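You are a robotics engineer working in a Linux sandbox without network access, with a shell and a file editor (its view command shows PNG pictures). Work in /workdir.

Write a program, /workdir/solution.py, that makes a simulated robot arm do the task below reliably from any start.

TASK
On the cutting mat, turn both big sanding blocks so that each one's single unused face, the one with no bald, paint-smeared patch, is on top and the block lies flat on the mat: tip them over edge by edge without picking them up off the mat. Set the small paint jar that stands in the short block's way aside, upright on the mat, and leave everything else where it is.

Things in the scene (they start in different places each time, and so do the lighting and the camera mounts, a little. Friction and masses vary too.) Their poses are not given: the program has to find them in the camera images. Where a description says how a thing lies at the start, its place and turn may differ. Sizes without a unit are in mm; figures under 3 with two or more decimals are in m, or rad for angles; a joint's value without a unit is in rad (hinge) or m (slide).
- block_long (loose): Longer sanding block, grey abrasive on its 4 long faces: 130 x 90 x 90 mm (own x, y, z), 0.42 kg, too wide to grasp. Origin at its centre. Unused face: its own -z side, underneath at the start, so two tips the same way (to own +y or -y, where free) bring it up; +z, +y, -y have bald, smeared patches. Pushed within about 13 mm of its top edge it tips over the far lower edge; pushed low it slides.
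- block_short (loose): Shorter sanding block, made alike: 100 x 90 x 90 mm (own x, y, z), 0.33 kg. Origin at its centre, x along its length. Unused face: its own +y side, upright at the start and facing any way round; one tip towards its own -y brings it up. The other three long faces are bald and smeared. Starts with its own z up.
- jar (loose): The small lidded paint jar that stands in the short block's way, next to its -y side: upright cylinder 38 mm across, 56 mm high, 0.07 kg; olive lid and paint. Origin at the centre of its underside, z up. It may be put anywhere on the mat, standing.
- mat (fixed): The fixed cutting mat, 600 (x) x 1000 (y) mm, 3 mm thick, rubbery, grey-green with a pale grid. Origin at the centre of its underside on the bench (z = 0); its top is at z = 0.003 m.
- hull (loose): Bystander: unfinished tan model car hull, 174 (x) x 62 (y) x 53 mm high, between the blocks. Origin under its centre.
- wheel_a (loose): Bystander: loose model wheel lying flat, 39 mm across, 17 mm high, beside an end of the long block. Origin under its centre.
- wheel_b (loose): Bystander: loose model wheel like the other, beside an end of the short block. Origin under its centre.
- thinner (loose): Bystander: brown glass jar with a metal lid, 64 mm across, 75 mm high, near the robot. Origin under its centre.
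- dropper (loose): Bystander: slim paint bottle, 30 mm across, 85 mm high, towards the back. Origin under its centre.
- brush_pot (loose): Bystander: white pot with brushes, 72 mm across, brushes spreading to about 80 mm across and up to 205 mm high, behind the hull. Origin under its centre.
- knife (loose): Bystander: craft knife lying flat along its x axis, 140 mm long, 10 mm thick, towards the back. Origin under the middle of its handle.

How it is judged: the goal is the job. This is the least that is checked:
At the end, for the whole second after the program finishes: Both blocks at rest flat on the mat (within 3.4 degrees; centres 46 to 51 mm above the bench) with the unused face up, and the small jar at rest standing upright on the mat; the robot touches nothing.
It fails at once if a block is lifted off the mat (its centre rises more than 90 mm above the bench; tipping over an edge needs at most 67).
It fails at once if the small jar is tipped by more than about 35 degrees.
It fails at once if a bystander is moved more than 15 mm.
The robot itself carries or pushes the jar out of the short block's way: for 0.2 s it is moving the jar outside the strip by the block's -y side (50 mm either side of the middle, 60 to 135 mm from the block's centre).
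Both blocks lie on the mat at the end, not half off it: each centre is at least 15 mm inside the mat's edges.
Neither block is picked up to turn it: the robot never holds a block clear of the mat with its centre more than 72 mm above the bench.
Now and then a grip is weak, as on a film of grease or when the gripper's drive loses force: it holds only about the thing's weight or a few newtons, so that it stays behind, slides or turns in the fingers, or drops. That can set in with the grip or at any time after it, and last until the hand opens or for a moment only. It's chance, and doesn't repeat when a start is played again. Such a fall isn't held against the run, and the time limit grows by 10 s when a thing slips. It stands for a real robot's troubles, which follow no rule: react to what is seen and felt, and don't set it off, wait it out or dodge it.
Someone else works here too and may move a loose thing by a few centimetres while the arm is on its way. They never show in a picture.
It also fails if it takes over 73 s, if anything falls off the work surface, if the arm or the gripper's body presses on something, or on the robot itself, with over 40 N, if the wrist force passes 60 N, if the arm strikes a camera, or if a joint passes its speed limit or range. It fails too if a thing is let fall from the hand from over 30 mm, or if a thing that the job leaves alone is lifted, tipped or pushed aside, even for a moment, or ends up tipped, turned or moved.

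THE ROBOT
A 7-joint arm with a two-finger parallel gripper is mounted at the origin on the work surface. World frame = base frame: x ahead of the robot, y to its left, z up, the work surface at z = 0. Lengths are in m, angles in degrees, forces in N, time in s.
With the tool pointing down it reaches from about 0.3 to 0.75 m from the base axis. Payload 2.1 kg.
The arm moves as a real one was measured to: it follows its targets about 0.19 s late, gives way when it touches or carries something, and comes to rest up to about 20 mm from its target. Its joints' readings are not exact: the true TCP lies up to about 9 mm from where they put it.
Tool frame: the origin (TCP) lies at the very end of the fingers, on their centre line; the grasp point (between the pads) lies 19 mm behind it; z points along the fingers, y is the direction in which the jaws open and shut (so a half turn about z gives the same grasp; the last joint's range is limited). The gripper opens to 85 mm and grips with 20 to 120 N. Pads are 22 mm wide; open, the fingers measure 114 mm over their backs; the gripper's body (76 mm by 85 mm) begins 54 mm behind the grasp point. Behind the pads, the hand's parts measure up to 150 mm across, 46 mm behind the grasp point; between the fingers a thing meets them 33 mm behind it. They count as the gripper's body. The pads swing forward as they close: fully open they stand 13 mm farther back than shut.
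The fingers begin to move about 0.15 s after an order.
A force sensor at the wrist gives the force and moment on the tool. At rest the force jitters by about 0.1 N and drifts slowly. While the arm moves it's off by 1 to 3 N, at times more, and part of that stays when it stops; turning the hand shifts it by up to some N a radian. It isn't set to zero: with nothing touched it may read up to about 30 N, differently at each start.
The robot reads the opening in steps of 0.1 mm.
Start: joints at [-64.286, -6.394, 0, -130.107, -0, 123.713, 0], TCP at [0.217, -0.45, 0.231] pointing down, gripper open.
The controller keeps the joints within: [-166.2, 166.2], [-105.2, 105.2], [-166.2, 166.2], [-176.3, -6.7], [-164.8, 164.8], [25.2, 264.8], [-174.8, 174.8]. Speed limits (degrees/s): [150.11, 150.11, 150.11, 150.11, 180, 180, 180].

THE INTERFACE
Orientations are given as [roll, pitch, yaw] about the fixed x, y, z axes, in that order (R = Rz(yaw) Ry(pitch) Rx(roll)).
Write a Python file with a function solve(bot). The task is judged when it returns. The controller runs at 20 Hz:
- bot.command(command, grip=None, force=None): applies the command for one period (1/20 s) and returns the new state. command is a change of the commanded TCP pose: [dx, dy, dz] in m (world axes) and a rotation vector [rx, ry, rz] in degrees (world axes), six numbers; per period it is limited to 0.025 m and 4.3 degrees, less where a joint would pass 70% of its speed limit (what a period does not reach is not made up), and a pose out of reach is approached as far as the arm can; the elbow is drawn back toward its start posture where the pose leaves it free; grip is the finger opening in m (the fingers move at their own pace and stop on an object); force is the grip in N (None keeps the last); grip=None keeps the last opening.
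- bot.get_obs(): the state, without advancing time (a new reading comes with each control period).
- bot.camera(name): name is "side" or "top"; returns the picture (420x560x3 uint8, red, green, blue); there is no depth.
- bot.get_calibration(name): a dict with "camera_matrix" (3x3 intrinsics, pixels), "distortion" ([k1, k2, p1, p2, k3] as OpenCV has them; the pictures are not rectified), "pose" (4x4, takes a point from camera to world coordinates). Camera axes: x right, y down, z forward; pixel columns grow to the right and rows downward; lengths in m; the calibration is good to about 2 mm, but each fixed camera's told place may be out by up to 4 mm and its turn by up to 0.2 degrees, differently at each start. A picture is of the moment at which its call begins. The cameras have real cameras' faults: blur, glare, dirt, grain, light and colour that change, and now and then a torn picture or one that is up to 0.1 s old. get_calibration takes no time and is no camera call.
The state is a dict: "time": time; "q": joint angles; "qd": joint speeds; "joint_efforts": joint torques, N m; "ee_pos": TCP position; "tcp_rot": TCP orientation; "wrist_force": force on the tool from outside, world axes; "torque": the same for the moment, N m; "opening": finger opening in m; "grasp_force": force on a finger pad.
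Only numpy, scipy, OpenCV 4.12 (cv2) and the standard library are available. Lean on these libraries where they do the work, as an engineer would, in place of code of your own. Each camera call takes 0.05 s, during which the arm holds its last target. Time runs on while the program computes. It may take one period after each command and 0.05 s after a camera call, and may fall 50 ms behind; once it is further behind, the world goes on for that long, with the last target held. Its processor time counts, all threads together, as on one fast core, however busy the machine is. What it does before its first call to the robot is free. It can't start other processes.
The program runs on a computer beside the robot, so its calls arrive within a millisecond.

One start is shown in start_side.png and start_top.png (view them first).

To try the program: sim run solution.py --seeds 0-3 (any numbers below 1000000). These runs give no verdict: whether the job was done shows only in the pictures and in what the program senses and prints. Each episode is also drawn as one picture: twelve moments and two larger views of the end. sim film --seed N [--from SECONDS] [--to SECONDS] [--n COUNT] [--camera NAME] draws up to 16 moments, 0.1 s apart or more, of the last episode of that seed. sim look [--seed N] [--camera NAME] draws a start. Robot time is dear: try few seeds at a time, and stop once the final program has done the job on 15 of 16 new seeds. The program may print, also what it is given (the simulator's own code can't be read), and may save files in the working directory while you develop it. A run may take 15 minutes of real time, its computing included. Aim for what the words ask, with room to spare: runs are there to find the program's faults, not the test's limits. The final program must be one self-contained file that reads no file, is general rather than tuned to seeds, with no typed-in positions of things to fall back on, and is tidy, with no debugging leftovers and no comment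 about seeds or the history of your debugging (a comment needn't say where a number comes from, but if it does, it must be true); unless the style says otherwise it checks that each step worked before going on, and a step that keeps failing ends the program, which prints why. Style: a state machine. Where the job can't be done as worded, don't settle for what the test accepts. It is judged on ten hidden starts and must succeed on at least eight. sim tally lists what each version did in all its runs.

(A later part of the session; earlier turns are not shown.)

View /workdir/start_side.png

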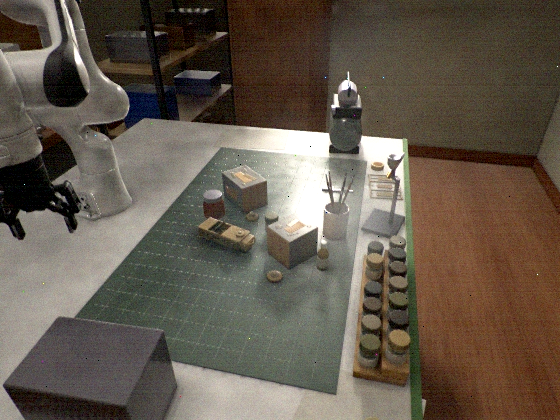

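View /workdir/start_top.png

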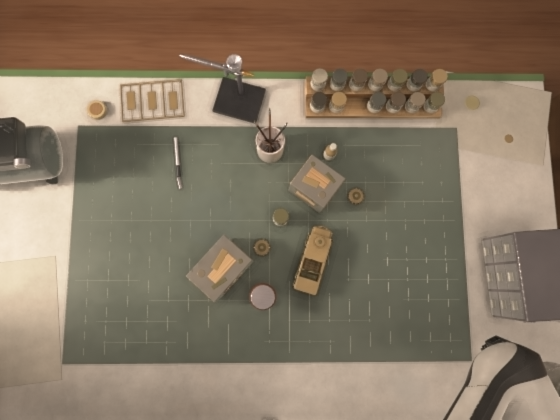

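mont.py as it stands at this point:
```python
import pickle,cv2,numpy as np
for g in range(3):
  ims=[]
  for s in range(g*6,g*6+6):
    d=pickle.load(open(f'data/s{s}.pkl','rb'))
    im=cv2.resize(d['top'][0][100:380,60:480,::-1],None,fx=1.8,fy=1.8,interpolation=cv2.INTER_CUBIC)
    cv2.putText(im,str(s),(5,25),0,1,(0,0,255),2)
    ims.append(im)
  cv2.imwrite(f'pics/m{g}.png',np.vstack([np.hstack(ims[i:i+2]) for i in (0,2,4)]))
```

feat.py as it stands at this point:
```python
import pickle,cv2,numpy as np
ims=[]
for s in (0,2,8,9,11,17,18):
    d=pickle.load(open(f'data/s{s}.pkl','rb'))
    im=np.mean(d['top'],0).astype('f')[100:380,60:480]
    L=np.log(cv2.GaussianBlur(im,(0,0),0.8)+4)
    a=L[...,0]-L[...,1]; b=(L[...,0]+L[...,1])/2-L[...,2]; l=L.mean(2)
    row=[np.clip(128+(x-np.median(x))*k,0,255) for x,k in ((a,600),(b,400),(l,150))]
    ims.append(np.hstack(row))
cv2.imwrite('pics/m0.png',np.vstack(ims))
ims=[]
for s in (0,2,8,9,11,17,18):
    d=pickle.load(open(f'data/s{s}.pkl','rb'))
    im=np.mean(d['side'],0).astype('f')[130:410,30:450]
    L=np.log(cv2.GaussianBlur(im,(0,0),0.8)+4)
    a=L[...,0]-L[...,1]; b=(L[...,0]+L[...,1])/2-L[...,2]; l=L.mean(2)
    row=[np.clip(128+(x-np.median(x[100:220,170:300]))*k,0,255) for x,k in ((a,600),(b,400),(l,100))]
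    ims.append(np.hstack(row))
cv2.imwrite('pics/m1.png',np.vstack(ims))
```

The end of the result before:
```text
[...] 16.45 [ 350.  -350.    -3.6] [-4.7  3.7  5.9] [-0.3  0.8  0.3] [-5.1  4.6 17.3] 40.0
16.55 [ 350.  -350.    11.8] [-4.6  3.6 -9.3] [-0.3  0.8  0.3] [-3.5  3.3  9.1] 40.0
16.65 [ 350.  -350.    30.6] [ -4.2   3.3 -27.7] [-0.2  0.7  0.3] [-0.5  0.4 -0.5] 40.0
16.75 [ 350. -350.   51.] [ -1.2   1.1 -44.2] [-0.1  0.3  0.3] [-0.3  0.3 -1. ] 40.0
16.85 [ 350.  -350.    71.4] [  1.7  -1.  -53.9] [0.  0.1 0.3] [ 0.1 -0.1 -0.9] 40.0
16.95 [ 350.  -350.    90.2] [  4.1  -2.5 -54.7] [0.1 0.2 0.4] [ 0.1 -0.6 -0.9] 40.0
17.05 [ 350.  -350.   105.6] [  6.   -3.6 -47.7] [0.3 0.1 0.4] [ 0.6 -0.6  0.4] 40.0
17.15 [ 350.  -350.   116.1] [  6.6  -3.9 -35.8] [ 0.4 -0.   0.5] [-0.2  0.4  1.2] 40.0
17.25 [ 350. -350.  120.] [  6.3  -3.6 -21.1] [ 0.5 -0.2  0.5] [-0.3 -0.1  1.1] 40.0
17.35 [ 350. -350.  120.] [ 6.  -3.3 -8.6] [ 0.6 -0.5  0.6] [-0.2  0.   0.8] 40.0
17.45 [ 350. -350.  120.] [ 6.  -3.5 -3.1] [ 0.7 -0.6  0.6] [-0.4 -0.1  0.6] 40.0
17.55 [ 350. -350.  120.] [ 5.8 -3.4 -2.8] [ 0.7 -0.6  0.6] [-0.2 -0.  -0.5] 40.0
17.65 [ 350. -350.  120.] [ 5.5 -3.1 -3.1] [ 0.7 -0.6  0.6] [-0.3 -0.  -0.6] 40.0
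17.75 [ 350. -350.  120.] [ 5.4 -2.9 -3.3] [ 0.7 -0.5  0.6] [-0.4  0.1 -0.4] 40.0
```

```bash
cd /workdir; cat > pl2.py <<'E'
import pickle,numpy as np,sys
from scipy.spatial.transform import Rotation as R
L=pickle.load(open('data/dyn.pkl','rb'))
np.set_printoptions(precision=3,suppress=True,linewidth=200)
DH=[(0,.333,0),(0,0,-90),(0,.316,90),(.0825,0,90),(-.0825,.384,-90),(0,0,90),(.088,0,90)]
for o in L[::40]:
    T=np.eye(4);P=[]
    for (a,d,al),q in zip(DH,o['q']):
        A=np.eye(4);A[:3,:3]=R.from_euler('XZ',[al,q],degrees=True).as_matrix();A[:3,3]=[a,0,0]+A[:3,2]*d;T=T@A;P.append(T[:3,3])
    print(o['q'],T[:3,:3].T@(o['ee_pos']-T[:3,3]),P[3],P[5])
E
python3 pl2.py
```

View /workdir/pics/film_21_0.png

```text
[ -64.284   -5.999    0.002 -130.066    0.001  123.719    0.   ] [ 0.   -0.    0.28] [ 0.021 -0.044  0.656] [ 0.179 -0.372  0.509]
[ -46.701    5.342    9.058 -117.315   -0.561  123.325  -16.516] [ 0.   -0.    0.28] [ 0.085 -0.072  0.64 ] [ 0.378 -0.295  0.503]
[ -29.172   24.067    7.191 -102.688   -3.798  125.903   -1.033] [-0.   -0.    0.28] [ 0.183 -0.09   0.588] [ 0.516 -0.22   0.426]
[ -25.927   22.775    3.688 -100.902   -2.412  124.261   -1.034] [-0.   -0.    0.28] [ 0.181 -0.082  0.592] [ 0.52  -0.219  0.449]
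[ -25.452   19.101    1.991 -105.65    -1.64   124.168   -2.13 ] [ 0.   -0.    0.28] [ 0.165 -0.075  0.605] [ 0.498 -0.219  0.454]
[ -23.017   17.065    1.631 -108.619   -1.139  124.529   -1.321] [-0.   -0.    0.28] [ 0.159 -0.065  0.611] [ 0.494 -0.195  0.454]
[ -37.023    5.017   -8.027 -135.918    0.009  139.67    13.654] [-0.   -0.    0.28] [ 0.08  -0.075  0.641] [ 0.294 -0.294  0.395]
[ -41.038   16.55    -3.683 -138.339    1.442  153.984   13.655] [-0.   -0.    0.28] [ 0.124 -0.115  0.612] [ 0.289 -0.286  0.3  ]
[ -42.714   18.786   -2.113 -138.337    1.441  156.261   13.655] [-0.   -0.    0.28] [ 0.13  -0.124  0.606] [ 0.288 -0.285  0.284]
```

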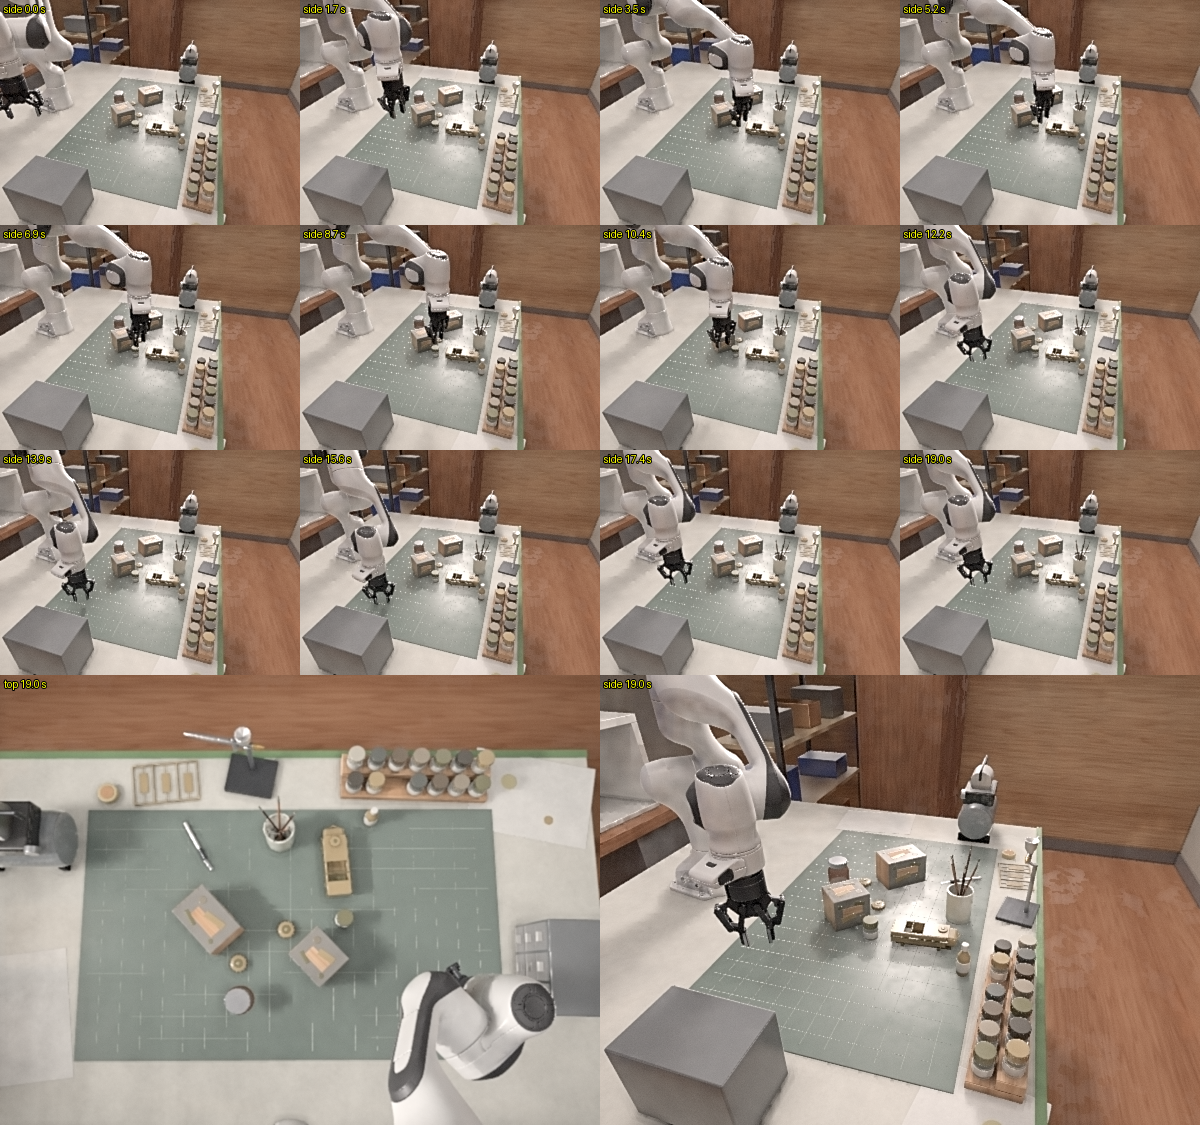

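```bash
cd /workdir; cat > p1_vision.py <<'E'
"""Set the paint jar aside, then tip both sanding blocks until their unused faces are up.

Things are found by fitting their outlines in the two cameras' pictures. A block is tipped by
feeling for its top and its near face with the fingertips and then leading that face along an
arc about the far lower edge. Job holds the state machine. Units: m, rad, N, s.
"""
from collections import deque
from dataclasses import dataclass, field
from itertools import permutations, product

import cv2
import numpy as np
from scipy import ndimage
from scipy.spatial.transform import Rotation

cv2.setNumThreads(1)

# Sizes of the things.
MAT_SIZE = np.array([0.6, 1.0])
MAT_Z = 0.003
SIDE = 0.090
BLOCK_TOP = MAT_Z + SIDE
LONG, SHORT = 0.130, 0.100
JAR_RADIUS, JAR_HEIGHT = 0.019, 0.056
POT_RADIUS = 0.036

# The plan view: a grid over the arm's workspace, indexed [x, y].
CELL = 0.0025
GRID_ORIGIN = np.array([0.1, -0.65])
GRID_SHAPE = (320, 520)


class Failure(Exception):
    """The job cannot go on."""


# ---------------------------------------------------------------------------------- geometry

def unit(angle):
    return np.stack([np.cos(angle), np.sin(angle)], -1)


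def wrap(angle, period=2 * np.pi):
    return (angle + period / 2) % period - period / 2


def at(xy, z):
    """Points in the plane, given a height."""
    xy = np.asarray(xy, float)
    return np.concatenate([xy, np.broadcast_to(z, xy.shape[:-1])[..., None]], -1)


def placed(points, poses):
    """Points (k, 2) of a thing's own frame in the world, for poses (..., 3) = x, y, yaw."""
    poses = np.asarray(poses, float)[..., None, :]
    yaw = poses[..., 2]
    return poses[..., :2] + points[:, :1] * unit(yaw) + points[:, 1:] * unit(yaw + np.pi / 2)


def lattice(*axes):
    return np.stack(np.meshgrid(*axes, indexing="ij"), -1).reshape(-1, len(axes))


def span(reach, step):
    count = round(reach / step)
    return np.arange(-count, count + 1) * step


def disc(radius):
    size = 2 * round(radius / CELL) + 1
    return cv2.getStructuringElement(cv2.MORPH_ELLIPSE, (size, size))


def disc_mean(plan, radius):
    kernel = disc(radius).astype(np.float32)
    return cv2.filter2D(plan.astype(np.float32), -1, kernel / kernel.sum())


def read_plan(plan, xy):
    """A plan view's values at world points (..., 2)."""
    cells = np.rint((np.asarray(xy) - GRID_ORIGIN) / CELL).astype(int)
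    cells = np.clip(cells, 0, np.array(GRID_SHAPE) - 1)
    return plan[cells[..., 0], cells[..., 1]]


GRID_XY = GRID_ORIGIN + CELL * np.stack(np.indices(GRID_SHAPE), -1)


def peaks(plan, count, apart):
    """World positions of a plan view's highest points, which lie some way apart."""
    plan, found = plan.copy(), []
    for _ in range(count):
        row, column = np.unravel_index(plan.argmax(), GRID_SHAPE)
        found.append(GRID_XY[row, column])
        cv2.circle(plan, (int(column), int(row)), round(apart / CELL), float(plan.min()), -1)
    return found


@dataclass
class Prism:
    """An upright shape on the mat: its corners, anticlockwise, and its height."""
    corners: np.ndarray
    height: float
    is_round: bool = False

    @classmethod
    def block(cls, length):
        return cls(np.array([[1, 1], [-1, 1], [-1, -1], [1, -1]]) * [length / 2, SIDE / 2], SIDE)

    @classmethod
    def cylinder(cls, radius, height):
        return cls(radius * unit(np.arange(12) * np.pi / 6), height, True)

    def vertices(self, poses):
        """The upper corners followed by the lower ones, for each pose."""
        xy = placed(self.corners, poses)
        return np.concatenate([at(xy, MAT_Z + self.height), at(xy, MAT_Z)], -2)


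@dataclass
class Thing:
    name: str
    shape: Prism
    pose: np.ndarray
    tips_left: int = 0                           # blocks are tipped towards their pose's +y
    side_shift: np.ndarray = field(default_factory=lambda: np.zeros(2))

    @property
    def xy(self):
        return self.pose[:2]

    @property
    def ahead(self):
        return unit(self.pose[2] + np.pi / 2)


def arm_spheres(tcp, yaw):
    """Centres and radii of spheres that cover the arm when its tool points down."""
    upper_arm, forearm = 0.327, 0.393
    outward, up = at(tcp[:2] / np.hypot(*tcp[:2]), 0.0), np.array([0.0, 0.0, 1.0])
    shoulder, head = 0.333 * up, tcp + 0.28 * up
    wrist = head - 0.088 * outward
    reach = np.linalg.norm(wrist - shoulder)
    bend = np.clip((upper_arm ** 2 + reach ** 2 - forearm ** 2) / (2 * upper_arm * reach), -1, 1)
    slope = np.arcsin((wrist - shoulder)[2] / reach) + np.arccos(bend)
    elbow = shoulder + upper_arm * (np.cos(slope) * outward + np.sin(slope) * up)
    bulge, jaw = 0.07 * np.cross(up, outward), at(unit(yaw + np.pi / 2), 0.0)
    capsules = [(0 * up, shoulder, 0.11), (shoulder, elbow, 0.11), (elbow, wrist, 0.08),
                ((elbow + wrist) / 2 + bulge / 2, wrist + bulge, 0.07),
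                (head + 0.04 * up, tcp + 0.17 * up, 0.07), (head, tcp + 0.1 * up, 0.055)]
    capsules += [(tcp + 0.01 * up + 0.04 * s * jaw, tcp + 0.07 * up + 0.05 * s * jaw, 0.027)
                 for s in (-1, 1)]
    centres = np.concatenate([np.linspace(a, b, 8) for a, b, _ in capsules])
    return centres, np.repeat([radius for _, _, radius in capsules], 8)


# ------------------------------------------------------------------------------------ vision

class Camera:
    def __init__(self, bot, name):
        calibration = bot.get_calibration(name)
        self.bot, self.name = bot, name
        self.matrix = np.array(calibration["camera_matrix"])
        self.distortion = np.array(calibration["distortion"])
        pose = np.array(calibration["pose"])
        self.position = pose[:3, 3]
        self.projection = self.matrix @ np.linalg.inv(pose)[:3]

    def project(self, points):
        image = points @ self.projection[:, :3].T + self.projection[:, 3]
        return image[..., :2] / image[..., 2:]

    def arm_circles(self, tcp, yaw):
        """Centres and radii, in pixels, of circles that cover the arm."""
        centres, radii = arm_spheres(tcp, yaw)
        depth = centres @ self.projection[2, :3] + self.projection[2, 3]
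        return self.project(centres), radii * self.matrix[0, 0] / depth

    def picture(self, count):
        """The undistorted mean of some pictures, without each pixel's extremes."""
        frames = np.array([self.bot.camera(self.name) for _ in range(count)])
        total = frames.sum(0, dtype=np.float32) - frames.min(0) - frames.max(0)
        image = total / (count - 2)
        if self.distortion.any():
            image = cv2.undistort(image, self.matrix, self.distortion)
        return image


class View:
    """A picture as redness, yellowness and lightness, and which of it the arm leaves clear.

    The channels are log ratios, so shadows and exposure barely change the first two. They are
    scaled so that a plain edge is a step of about 1. Everything on the mat is redder than it.
    """
    RED, YELLOW, LIGHT = range(3)

    def __init__(self, camera, count, tcp, yaw):
        self.camera = camera
        log = np.log(cv2.GaussianBlur(camera.picture(count), (0, 0), 0.7) + 4)
        mix = [[10, -10, 0], [1.5, 1.5, -3], [1, 1, 1]]
        self.colour = cv2.transform(log, np.array(mix, np.float32))
        clear = np.ones(log.shape[:2], np.uint8)
        for centre, radius in zip(*camera.arm_circles(tcp, yaw)):
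            cv2.circle(clear, np.rint(centre).astype(int).tolist(), round(radius), 0, -1)
        self.clear = clear.astype(np.float32)

    def plan(self, image, z):
        """An image of this camera seen as a plan view of the level z."""
        cell_to_world = [[0, CELL, GRID_ORIGIN[0]], [CELL, 0, GRID_ORIGIN[1]], [0, 0, z], [0, 0, 1]]
        return cv2.warpPerspective(image, self.camera.projection @ cell_to_world, GRID_SHAPE[::-1],
                                   flags=cv2.INTER_LINEAR | cv2.WARP_INVERSE_MAP)

    @staticmethod
    def sample(image, pixels):
        grid = pixels.reshape(len(pixels), -1, 2).astype(np.float32)
        values = cv2.remap(image, grid, None, cv2.INTER_LINEAR, borderMode=cv2.BORDER_REPLICATE)
        return values.reshape(pixels.shape[:-1] + image.shape[2:])

    def silhouette(self, thing):
        pixels = self.camera.project(thing.shape.vertices(thing.pose))
        mask = np.zeros_like(self.clear)
        cv2.fillConvexPoly(mask, cv2.convexHull(np.rint(pixels).astype(np.int32)), 1.0)
        return mask

    def above_mat(self, channel):
        """How far a channel stands above that of the bare mat around each pixel."""
        image = cv2.GaussianBlur(self.colour[..., channel], (0, 0), 0.8)
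        smooth = np.where(self.clear > 0, cv2.blur(image, (7, 7)), np.float32(10))
        mat = cv2.morphologyEx(smooth, cv2.MORPH_OPEN, np.ones((55, 55), np.uint8))
        excess = image - cv2.blur(mat, (9, 9))
        return excess - np.median(self.plan(excess, MAT_Z)[60:-60:4, 80:-80:4])

    def outline_match(self, shape, poses, gap, shift=0.0):
        """How well the shape's edges show at each pose (0 to 1), and the share of them in view.

        Colours are compared `gap` pixels to either side of each edge.
        """
        n = len(shape.corners)
        ring, following = np.arange(n), np.roll(np.arange(n), -1)
        vertices = shape.vertices(poses)
        along = vertices[:, following, :2] - vertices[:, ring, :2]
        to_camera = self.camera.position[:2] - vertices[:, ring, :2]
        facing = along[..., 1] * to_camera[..., 0] > along[..., 0] * to_camera[..., 1]
        previous = np.roll(facing, 1, axis=1)
        upright = facing ^ previous if shape.is_round else facing | previous
        visible = np.hstack([np.ones_like(facing), facing, upright])
        against_mat = np.hstack([~facing, facing, facing ^ previous])

        pixels = (self.camera.project(vertices) + np.reshape(shift, (-1, 1, 2))).astype(np.float32)
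        start = pixels[:, np.r_[ring, ring + n, ring]]
        edge = pixels[:, np.r_[following, following + n, ring + n]] - start
        length = np.hypot(edge[..., 0], edge[..., 1]) + 1e-6
        normal = edge[..., ::-1] * np.float32([1, -1]) / length[..., None]
        normal *= gap * np.sign(np.sum(normal * (start - pixels.mean(1, keepdims=True)), -1))[..., None]
        fractions = (0.25, 0.75) if shape.is_round else np.linspace(0.1, 0.9, 7).tolist()
        step, seen = 0.0, 1e-6
        for fraction in fractions:
            point = start + fraction * edge
            clear = self.sample(self.clear, point)
            across = self.sample(self.colour, point - normal) - self.sample(self.colour, point + normal)
            step, seen = step + across * clear[..., None], seen + clear
        step = step / seen[..., None]
        red = np.where(against_mat, np.maximum(step[..., self.RED], 0), step[..., self.RED])
        strength = np.sqrt(red ** 2 + step[..., self.YELLOW] ** 2 + step[..., self.LIGHT] ** 2)
        weight = visible * length * seen / len(fractions)
        match = np.sum(weight * strength / (strength + 0.7), 1) / weight.sum(1)
        return match, weight.sum(1) / np.sum(visible * length, 1)


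def fit(score, pose, reach, turn):
    """The pose near `pose` with the highest score(poses, gap), coarse to fine, and that score."""
    stages = [(reach, 0.005, turn, 0.12, 2.0), (0.005, 0.0025, 0.1, 0.035, 1.3),
              (0.002, 0.0007, 0.024, 0.012, 1.0)]
    for stage_reach, step, stage_turn, turn_step, gap in stages:
        moves = span(stage_reach, step)
        poses = pose + lattice(moves, moves, span(stage_turn if turn else 0, turn_step))
        scores = score(poses, gap)
        pose = poses[scores.argmax()]
    return pose, float(scores.max())


def fit_from_above(top, shape, pose, reach, turn):
    return fit(lambda poses, gap: top.outline_match(shape, poses, gap)[0], pose, reach, turn)


def find_mat(top):
    """The mat's centre: where a rectangle of its size is darker and greener than its border."""
    plan = top.plan(top.colour[..., View.RED] + top.colour[..., View.LIGHT], MAT_Z)
    centre = []
    for axis, size in enumerate(MAT_SIZE):
        slope = np.median(ndimage.gaussian_filter1d(plan, 1.0, axis, order=1), axis=1 - axis)
        cells = round(size / CELL)
        first = np.argmax(slope[cells:] - slope[:-cells])
        centre.append(GRID_ORIGIN[axis] + CELL * first + size / 2)
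    return np.array(centre)


def inside_mat(mat, xy):
    """Distance of points from the mat's nearest edge, negative off the mat."""
    return np.min(MAT_SIZE / 2 - np.abs(xy - mat), -1)


def block_likeness(top, mat):
    """Plan view of how fully something other than mat fills a block's top at each place."""
    filled = np.clip(top.plan(top.above_mat(View.RED) * top.clear, BLOCK_TOP), 0, 0.6)
    return disc_mean(filled, 0.043) * (inside_mat(mat, GRID_XY) > 0.03)


def find_blocks(top, mat):
    """The long and the short block, anywhere on the mat."""
    shapes = [Prism.block(LONG), Prism.block(SHORT)]
    fits = [[fit_from_above(top, shape, at(xy, 0.0), 0.02, np.pi / 2) for shape in shapes]
            for xy in peaks(block_likeness(top, mat), 3, 0.09)]
    pairs = [(a[0], b[1]) for a, b in permutations(fits, 2)
             if np.hypot(*(a[0][0] - b[1][0])[:2]) > SIDE]
    long_fit, short_fit = max(pairs, key=lambda pair: pair[0][1] + pair[1][1])
    print('blocks', [[round(f[1],2) for f in g] for g in fits])
    return Thing("long block", shapes[0], long_fit[0], 2), Thing("short block", shapes[1], short_fit[0], 1)
E
cat > off.py <<'E'
import pickle,time,sys
exec(open('p1_vision.py').read())
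class Fake:
    def __init__(s,d): s.d=d; s.i=0
    def get_calibration(s,n): return s.d[n+'_cal']
    def camera(s,n): s.i+=1; return s.d[n][s.i%3]
def draw(view,things,box,k=2,shift=True):
    im=np.mean(view.camera.bot.d[view.camera.name],0); im=np.clip(im*130/np.median(im[box[1]:box[3],box[0]:box[2]]),0,255).astype('uint8')
    im=cv2.resize(im[box[1]:box[3],box[0]:box[2],::-1],None,fx=k,fy=k,interpolation=cv2.INTER_CUBIC)
    for t,c in zip(things,[(0,0,255),(255,0,0),(255,0,255),(0,255,255)]):
        p=(view.camera.project(t.shape.vertices(t.pose))+(t.side_shift if view.camera.name=='side' else 0)-box[:2]+.5)*k-.5
        n=len(p)//2
        cv2.polylines(im,[np.rint(p[:n]*16).astype('int32')],True,c,1,cv2.LINE_AA,4)
    return im
if __name__=='__main__':
  ims=[]
  np.set_printoptions(precision=3,suppress=True,linewidth=200)
  for s in range(20):
    d=pickle.load(open(f'data/s{s}.pkl','rb'));b=Fake(d);t0=time.time()
    top,side=[View(Camera(b,n),3,d['obs']['ee_pos'],-1.12) for n in('top','side')]
    mat=find_mat(top);L,S=find_blocks(top,mat)
    print(s,mat,time.time()-t0,'alt',fit_from_above(top,S.shape,S.pose+[0,0,np.pi/2],.005,.1)[1])
    J=Prism.cylinder(JAR_RADIUS,JAR_HEIGHT)
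    A,B=top.above_mat(0),top.above_mat(1)
    pl=disc_mean(top.plan(B*(1-top.silhouette(S))*(1-top.silhouette(L)),.059),.017)*(np.linalg.norm(GRID_XY-S.xy,axis=-1)<.14)
    for xy in peaks(pl,2,.04):
        p,m=fit_from_above(top,J,at(xy,0),.01,0)
        sh=lattice(span(4,1),span(4,1))
        ms=side.outline_match(J,np.tile(p,(len(sh),1)),1.0,sh)[0].max()
        v=[]
        for r0,r1 in((0,.004),(.006,.009),(.012,.014)):
            pts=top.camera.project(at(p[:2]+np.concatenate([r*unit(np.arange(12)*np.pi/6) for r in(r0,r1)]),.059))[None]
            v.append([top.sample(x,pts).mean() for x in(A,B,top.colour[...,2].copy())])
        v=np.array(v);v[:,2]-=v[2,2]
        rel=p[:2]-S.xy
        print('   ',np.array([rel@unit(S.pose[2]),rel@S.ahead]),'%.2f %.2f'%(m,ms),*v.T)
    im=draw(top,[L,S],(60,110,480,370),1.2);cv2.putText(im,str(s),(5,25),0,1,(0,0,255),2);ims.append(im)
  cv2.imwrite('pics/m0.png',np.vstack([np.hstack(ims[i:i+4]) for i in range(0,20,4)]))
E
python3 off.py
```

View /workdir/pics/m0.png

```text
Traceback (most recent call last):
  File "/workdir/off.py", line 21, in <module>
    mat=find_mat(top);L,S=find_blocks(top,mat)
                          ~~~~~~~~~~~^^^^^^^^^
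  File "<string>", line 312, in find_blocks
  File "<string>", line 283, in fit_from_above
  File "<string>", line 277, in fit
  File "<string>", line 283, in <lambda>
  File "<string>", line 249, in outline_match
ValueError: cannot reshape array of size 1 into shape (1,2)
```

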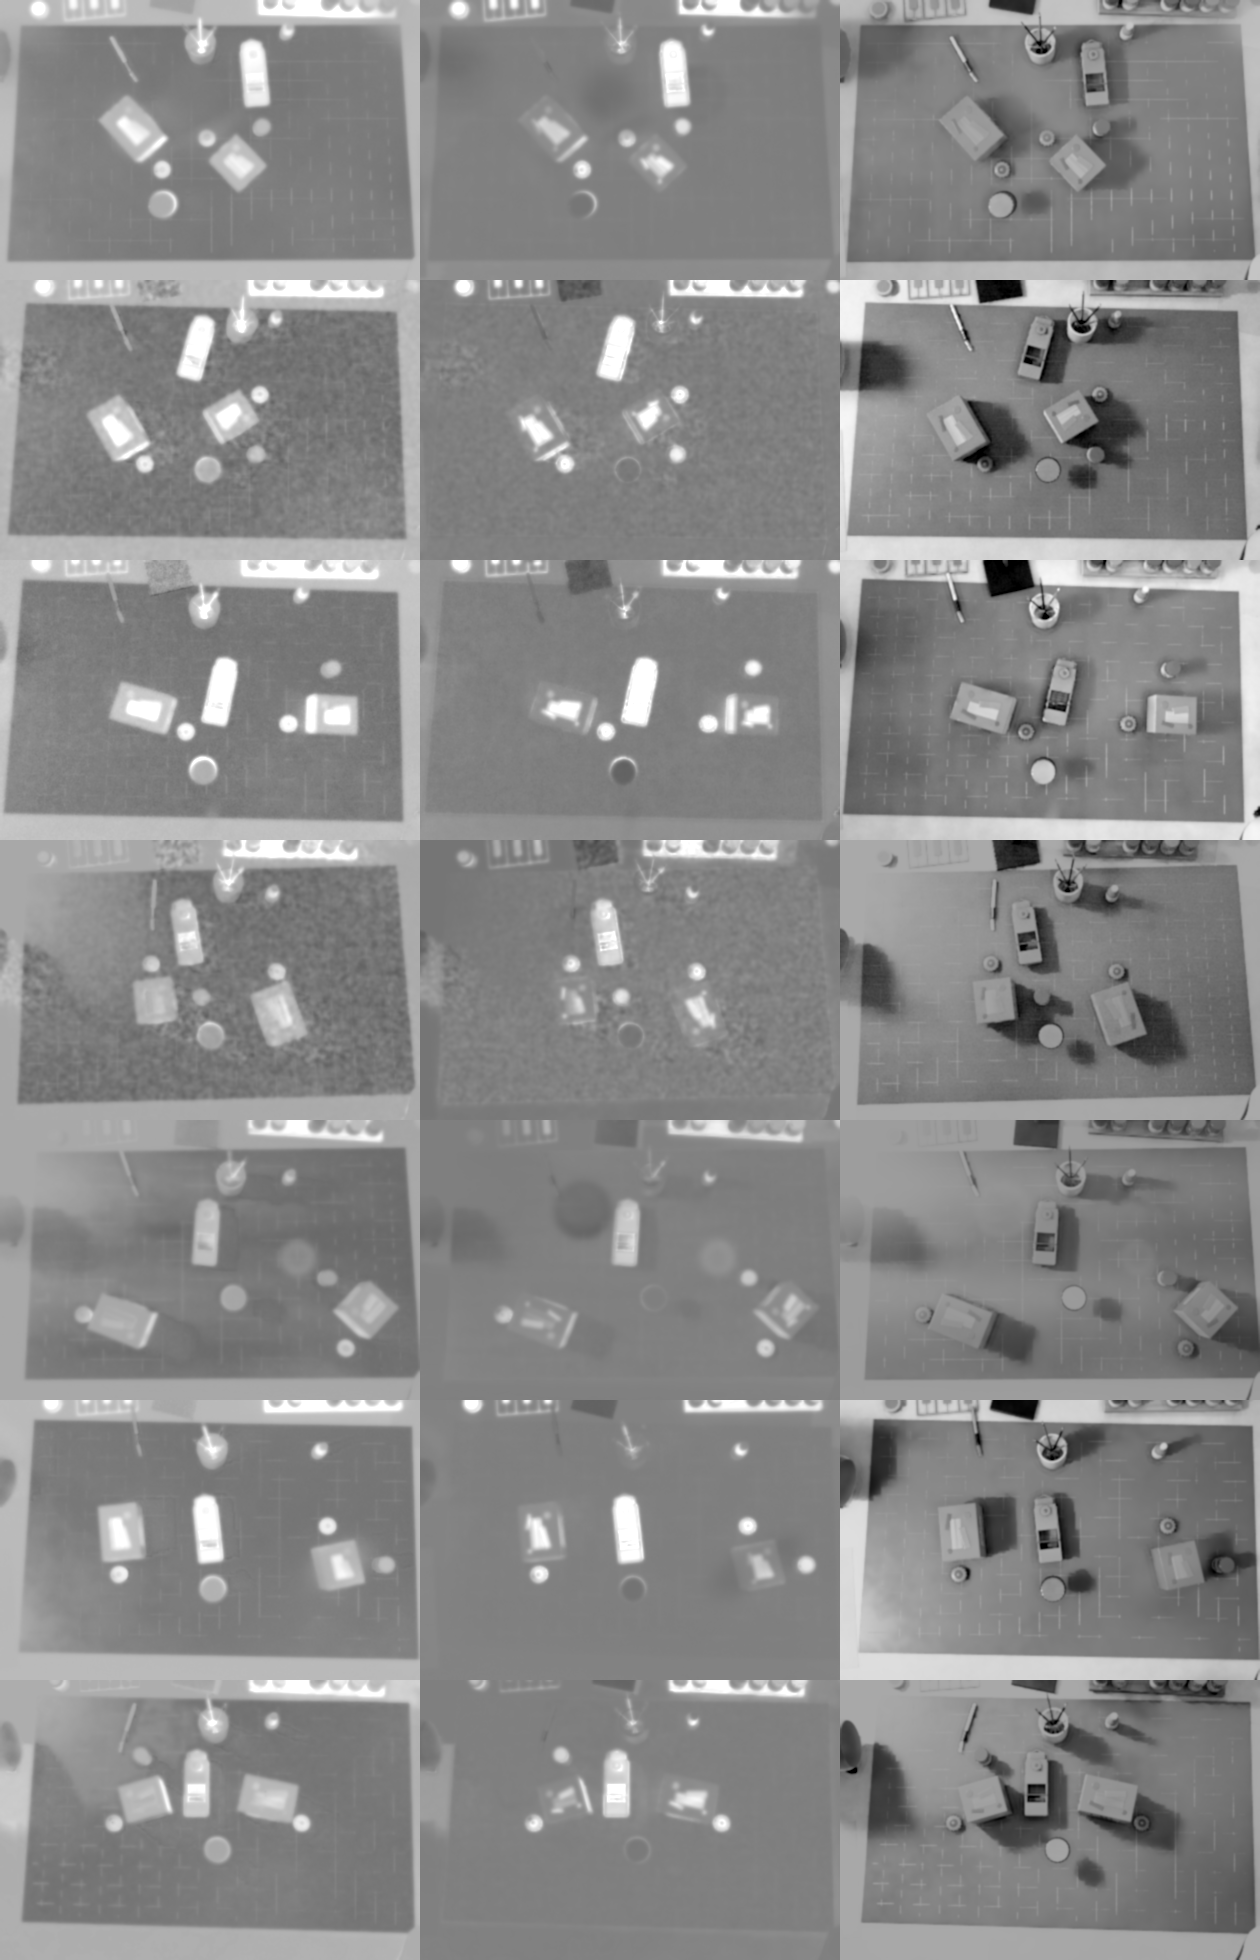

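```bash
cd /workdir; sed -i 's/shift=0.0)/shift=(0.0, 0.0))/' p1_vision.py; python3 off.py
```

```text
blocks [[0.46, 0.54], [0.5, 0.47], [0.31, 0.35]]
0 [0.505 0.002] 0.5512504577636719 alt 0.35701295733451843
    [ 0.022 -0.108] 0.51 0.60 [1.111 1.102 1.018] [0.753 0.734 0.629] [-0.017 -0.017  0.   ]
    [0.095 0.009] 0.57 0.45 [1.221 1.296 1.346] [0.459 0.506 0.471] [-0.199 -0.388  0.   ]
blocks [[0.51, 0.51], [0.44, 0.54], [0.31, 0.29]]
1 [0.497 0.007] 1.0869734287261963 alt 0.410536527633667
    [-0.102 -0.023] 0.55 0.38 [1.832 1.896 1.858] [0.893 0.941 0.794] [-0.072 -0.447  0.   ]
    [0.004 0.116] 0.46 0.51 [1.202 1.174 1.052] [0.777 0.757 0.643] [-0.037 -0.023  0.   ]
blocks [[0.55, 0.54], [0.54, 0.61], [0.47, 0.42]]
2 [0.505 0.   ] 0.5072479248046875 alt 0.47320127487182617
    [-0.022  0.145] 0.51 0.60 [2.303 2.274 2.179] [1.04  1.022 0.956] [0.035 0.033 0.   ]
    [0.094 0.01 ] 0.61 0.60 [1.686 1.871 1.834] [0.916 0.991 0.795] [-0.01 -0.5   0.  ]
blocks [[0.31, 0.36], [0.46, 0.52], [0.38, 0.35]]
3 [ 0.5   -0.003] 0.2421584129333496 alt 0.40533584356307983
    [ 0.106 -0.019] 0.47 0.68 [1.839 1.943 1.888] [0.939 1.018 0.849] [-0.164 -0.549  0.   ]
    [ 0.072 -0.018] 0.28 0.67 [1.248 1.359 1.513] [0.187 0.26  0.362] [-0.054 -0.059  0.   ]
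blocks [[0.55, 0.41], [0.43, 0.46], [0.31, 0.32]]
4 [0.497 0.   ] 0.285747766494751 alt 0.5459187030792236
    [0.001 0.103] 0.60 0.52 [1.81  1.928 1.858] [0.898 0.988 0.813] [-0.21  -0.586  0.   ]
    [ 0.104 -0.001] 0.50 0.72 [1.196 1.174 1.056] [0.8   0.78  0.665] [-0.01  -0.017  0.   ]
blocks [[0.46, 0.49], [0.43, 0.54], [0.35, 0.34]]
5 [0.5 0. ] 0.2223951816558838 alt 0.41589224338531494
    [-0.096 -0.037] 0.62 0.45 [1.674 1.736 1.747] [0.835 0.858 0.749] [-0.319 -0.574  0.   ]
    [-0.026  0.109] 0.41 0.46 [0.893 0.879 0.795] [0.532 0.52  0.445] [ 0.    -0.001  0.   ]
blocks [[0.42, 0.55], [0.44, 0.46], [0.27, 0.32]]
6 [ 0.497 -0.003] 0.2870795726776123 alt 0.41411271691322327
    [-0.098 -0.036] 0.58 0.30 [1.591 1.753 1.711] [0.729 0.857 0.777] [-0.086 -0.483  0.   ]
    [0.019 0.121] 0.50 0.61 [1.082 1.093 0.999] [0.807 0.791 0.661] [-0.008 -0.026  0.   ]
blocks [[0.5, 0.44], [0.41, 0.54], [0.43, 0.41]]
7 [ 0.497 -0.003] 0.220322847366333 alt 0.39933979511260986
    [-0.006 -0.141] 0.36 0.37 [2.224 2.138 1.927] [0.985 0.938 0.859] [0.363 0.346 0.   ]
    [-0.106 -0.034] 0.61 0.31 [1.73  1.813 1.713] [0.874 0.924 0.723] [-0.336 -0.645  0.   ]
blocks [[0.44, 0.5], [0.49, 0.58], [0.34, 0.41]]
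8 [ 0.5   -0.003] 0.41684532165527344 alt 0.4370341897010803
    [-0.107 -0.025] 0.63 0.28 [2.114 2.297 2.181] [1.072 1.186 0.958] [-0.344 -0.726  0.   ]
    [0.    0.118] 0.53 0.55 [1.379 1.35  1.223] [0.949 0.926 0.804] [-0.001 -0.011  0.   ]
blocks [[0.51, 0.45], [0.41, 0.53], [0.27, 0.35]]
9 [0.505 0.002] 0.22188091278076172 alt 0.4174562096595764
    [ 0.101 -0.105] 0.49 0.56 [1.179 1.177 1.186] [0.663 0.656 0.639] [0.029 0.037 0.   ]
    [0.095 0.003] 0.54 0.35 [1.155 1.122 0.999] [0.728 0.73  0.572] [-0.209 -0.364  0.   ]
blocks [[0.38, 0.49], [0.4, 0.48], [0.3, 0.33]]
10 [0.5 0. ] 0.27813267707824707 alt 0.4091707468032837
    [0.105 0.005] 0.58 0.38 [1.782 1.902 1.782] [0.89  0.952 0.789] [-0.218 -0.57   0.   ]
    [ 0.025 -0.105] 0.49 0.43 [1.201 1.19  1.084] [0.798 0.783 0.681] [-0.034 -0.029  0.   ]
blocks [[0.29, 0.4], [0.42, 0.37], [0.2, 0.23]]
11 [0.495 0.   ] 0.2370281219482422 alt 0.3282696008682251
    [-0.102 -0.029] 0.45 0.39 [1.127 1.204 1.244] [0.526 0.575 0.537] [ 0.033 -0.267  0.   ]
    [-0.008  0.117] 0.42 0.64 [0.824 0.81  0.749] [0.529 0.518 0.45 ] [-0.005 -0.01   0.   ]
blocks [[0.45, 0.54], [0.47, 0.51], [0.29, 0.34]]
12 [0.5   0.002] 0.668196439743042 alt 0.40530678629875183
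    [ 0.101 -0.004] 0.56 0.50 [1.717 1.805 1.679] [0.881 0.933 0.749] [-0.283 -0.594  0.   ]
    [ 0.019 -0.122] 0.46 0.68 [1.18  1.165 1.048] [0.756 0.741 0.632] [-0.015 -0.014  0.   ]
blocks [[0.35, 0.49], [0.57, 0.53], [0.29, 0.32]]
13 [0.502 0.   ] 0.2478322982788086 alt 0.3806373178958893
    [-0.097 -0.041] 0.60 0.59 [1.493 1.576 1.532] [0.771 0.8   0.65 ] [-0.396 -0.569  0.   ]
    [-0.023  0.117] 0.44 0.71 [1.069 1.025 0.898] [0.714 0.7   0.588] [-0.018 -0.008  0.   ]
blocks [[0.47, 0.58], [0.53, 0.46], [0.26, 0.33]]
14 [0.497 0.002] 0.25841307640075684 alt 0.4404553472995758
    [0.108 0.046] 0.59 0.39 [1.487 1.58  1.553] [0.781 0.835 0.705] [-0.287 -0.539  0.   ]
    [ 0.007 -0.109] 0.51 0.59 [1.03  1.011 0.904] [0.657 0.646 0.562] [ 0.012 -0.003  0.   ]
blocks [[0.42, 0.5], [0.53, 0.51], [0.3, 0.4]]
15 [0.5   0.002] 0.2725832462310791 alt 0.45633581280708313
    [-0.094 -0.015] 0.59 0.43 [1.701 1.805 1.765] [0.867 0.94  0.775] [-0.283 -0.604  0.   ]
    [-0.022  0.109] 0.49 0.64 [1.148 1.129 1.024] [0.783 0.762 0.642] [-0.029 -0.029  0.   ]
blocks [[0.54, 0.45], [0.4, 0.52], [0.35, 0.37]]
16 [ 0.497 -0.005] 0.2814815044403076 alt 0.4000493288040161
    [-0.095 -0.019] 0.56 0.45 [1.584 1.76  1.649] [0.853 0.921 0.737] [-0.31  -0.645  0.   ]
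    [-0.015  0.119] 0.45 0.43 [0.857 0.871 0.767] [0.612 0.59  0.494] [0.009 0.008 0.   ]
blocks [[0.31, 0.4], [0.51, 0.47], [0.32, 0.39]]
17 [0.495 0.005] 0.24775123596191406 alt 0.29481032490730286
    [ 0.097 -0.001] 0.56 0.38 [1.803 1.91  1.859] [0.919 0.983 0.817] [-0.18 -0.54  0.  ]
    [-0.025 -0.117] 0.51 0.63 [1.166 1.153 1.057] [0.786 0.772 0.679] [-0.011 -0.007  0.   ]
blocks [[0.45, 0.52], [0.53, 0.42], [0.43, 0.45]]
18 [0.5   0.002] 0.22408580780029297 alt 0.4166097640991211
    [ 0.117 -0.02 ] 0.46 0.48 [1.668 1.797 1.8  ] [0.897 1.006 0.968] [ 0.316 -0.279  0.   ]
    [ 0.127 -0.06 ] 0.53 0.48 [1.273 1.28  1.29 ] [0.687 0.682 0.665] [0.036 0.039 0.   ]
blocks [[0.39, 0.41], [0.42, 0.53], [0.47, 0.45]]
19 [0.502 0.005] 0.24474000930786133 alt 0.42035821080207825
    [-0.099 -0.034] 0.61 0.41 [1.673 1.781 1.687] [0.827 0.88  0.718] [-0.247 -0.573  0.   ]
    [-0.021  0.104] 0.48 0.63 [1.09  1.078 0.962] [0.712 0.692 0.595] [-0.001 -0.001  0.   ]
```

View /workdir/pics/m0.png

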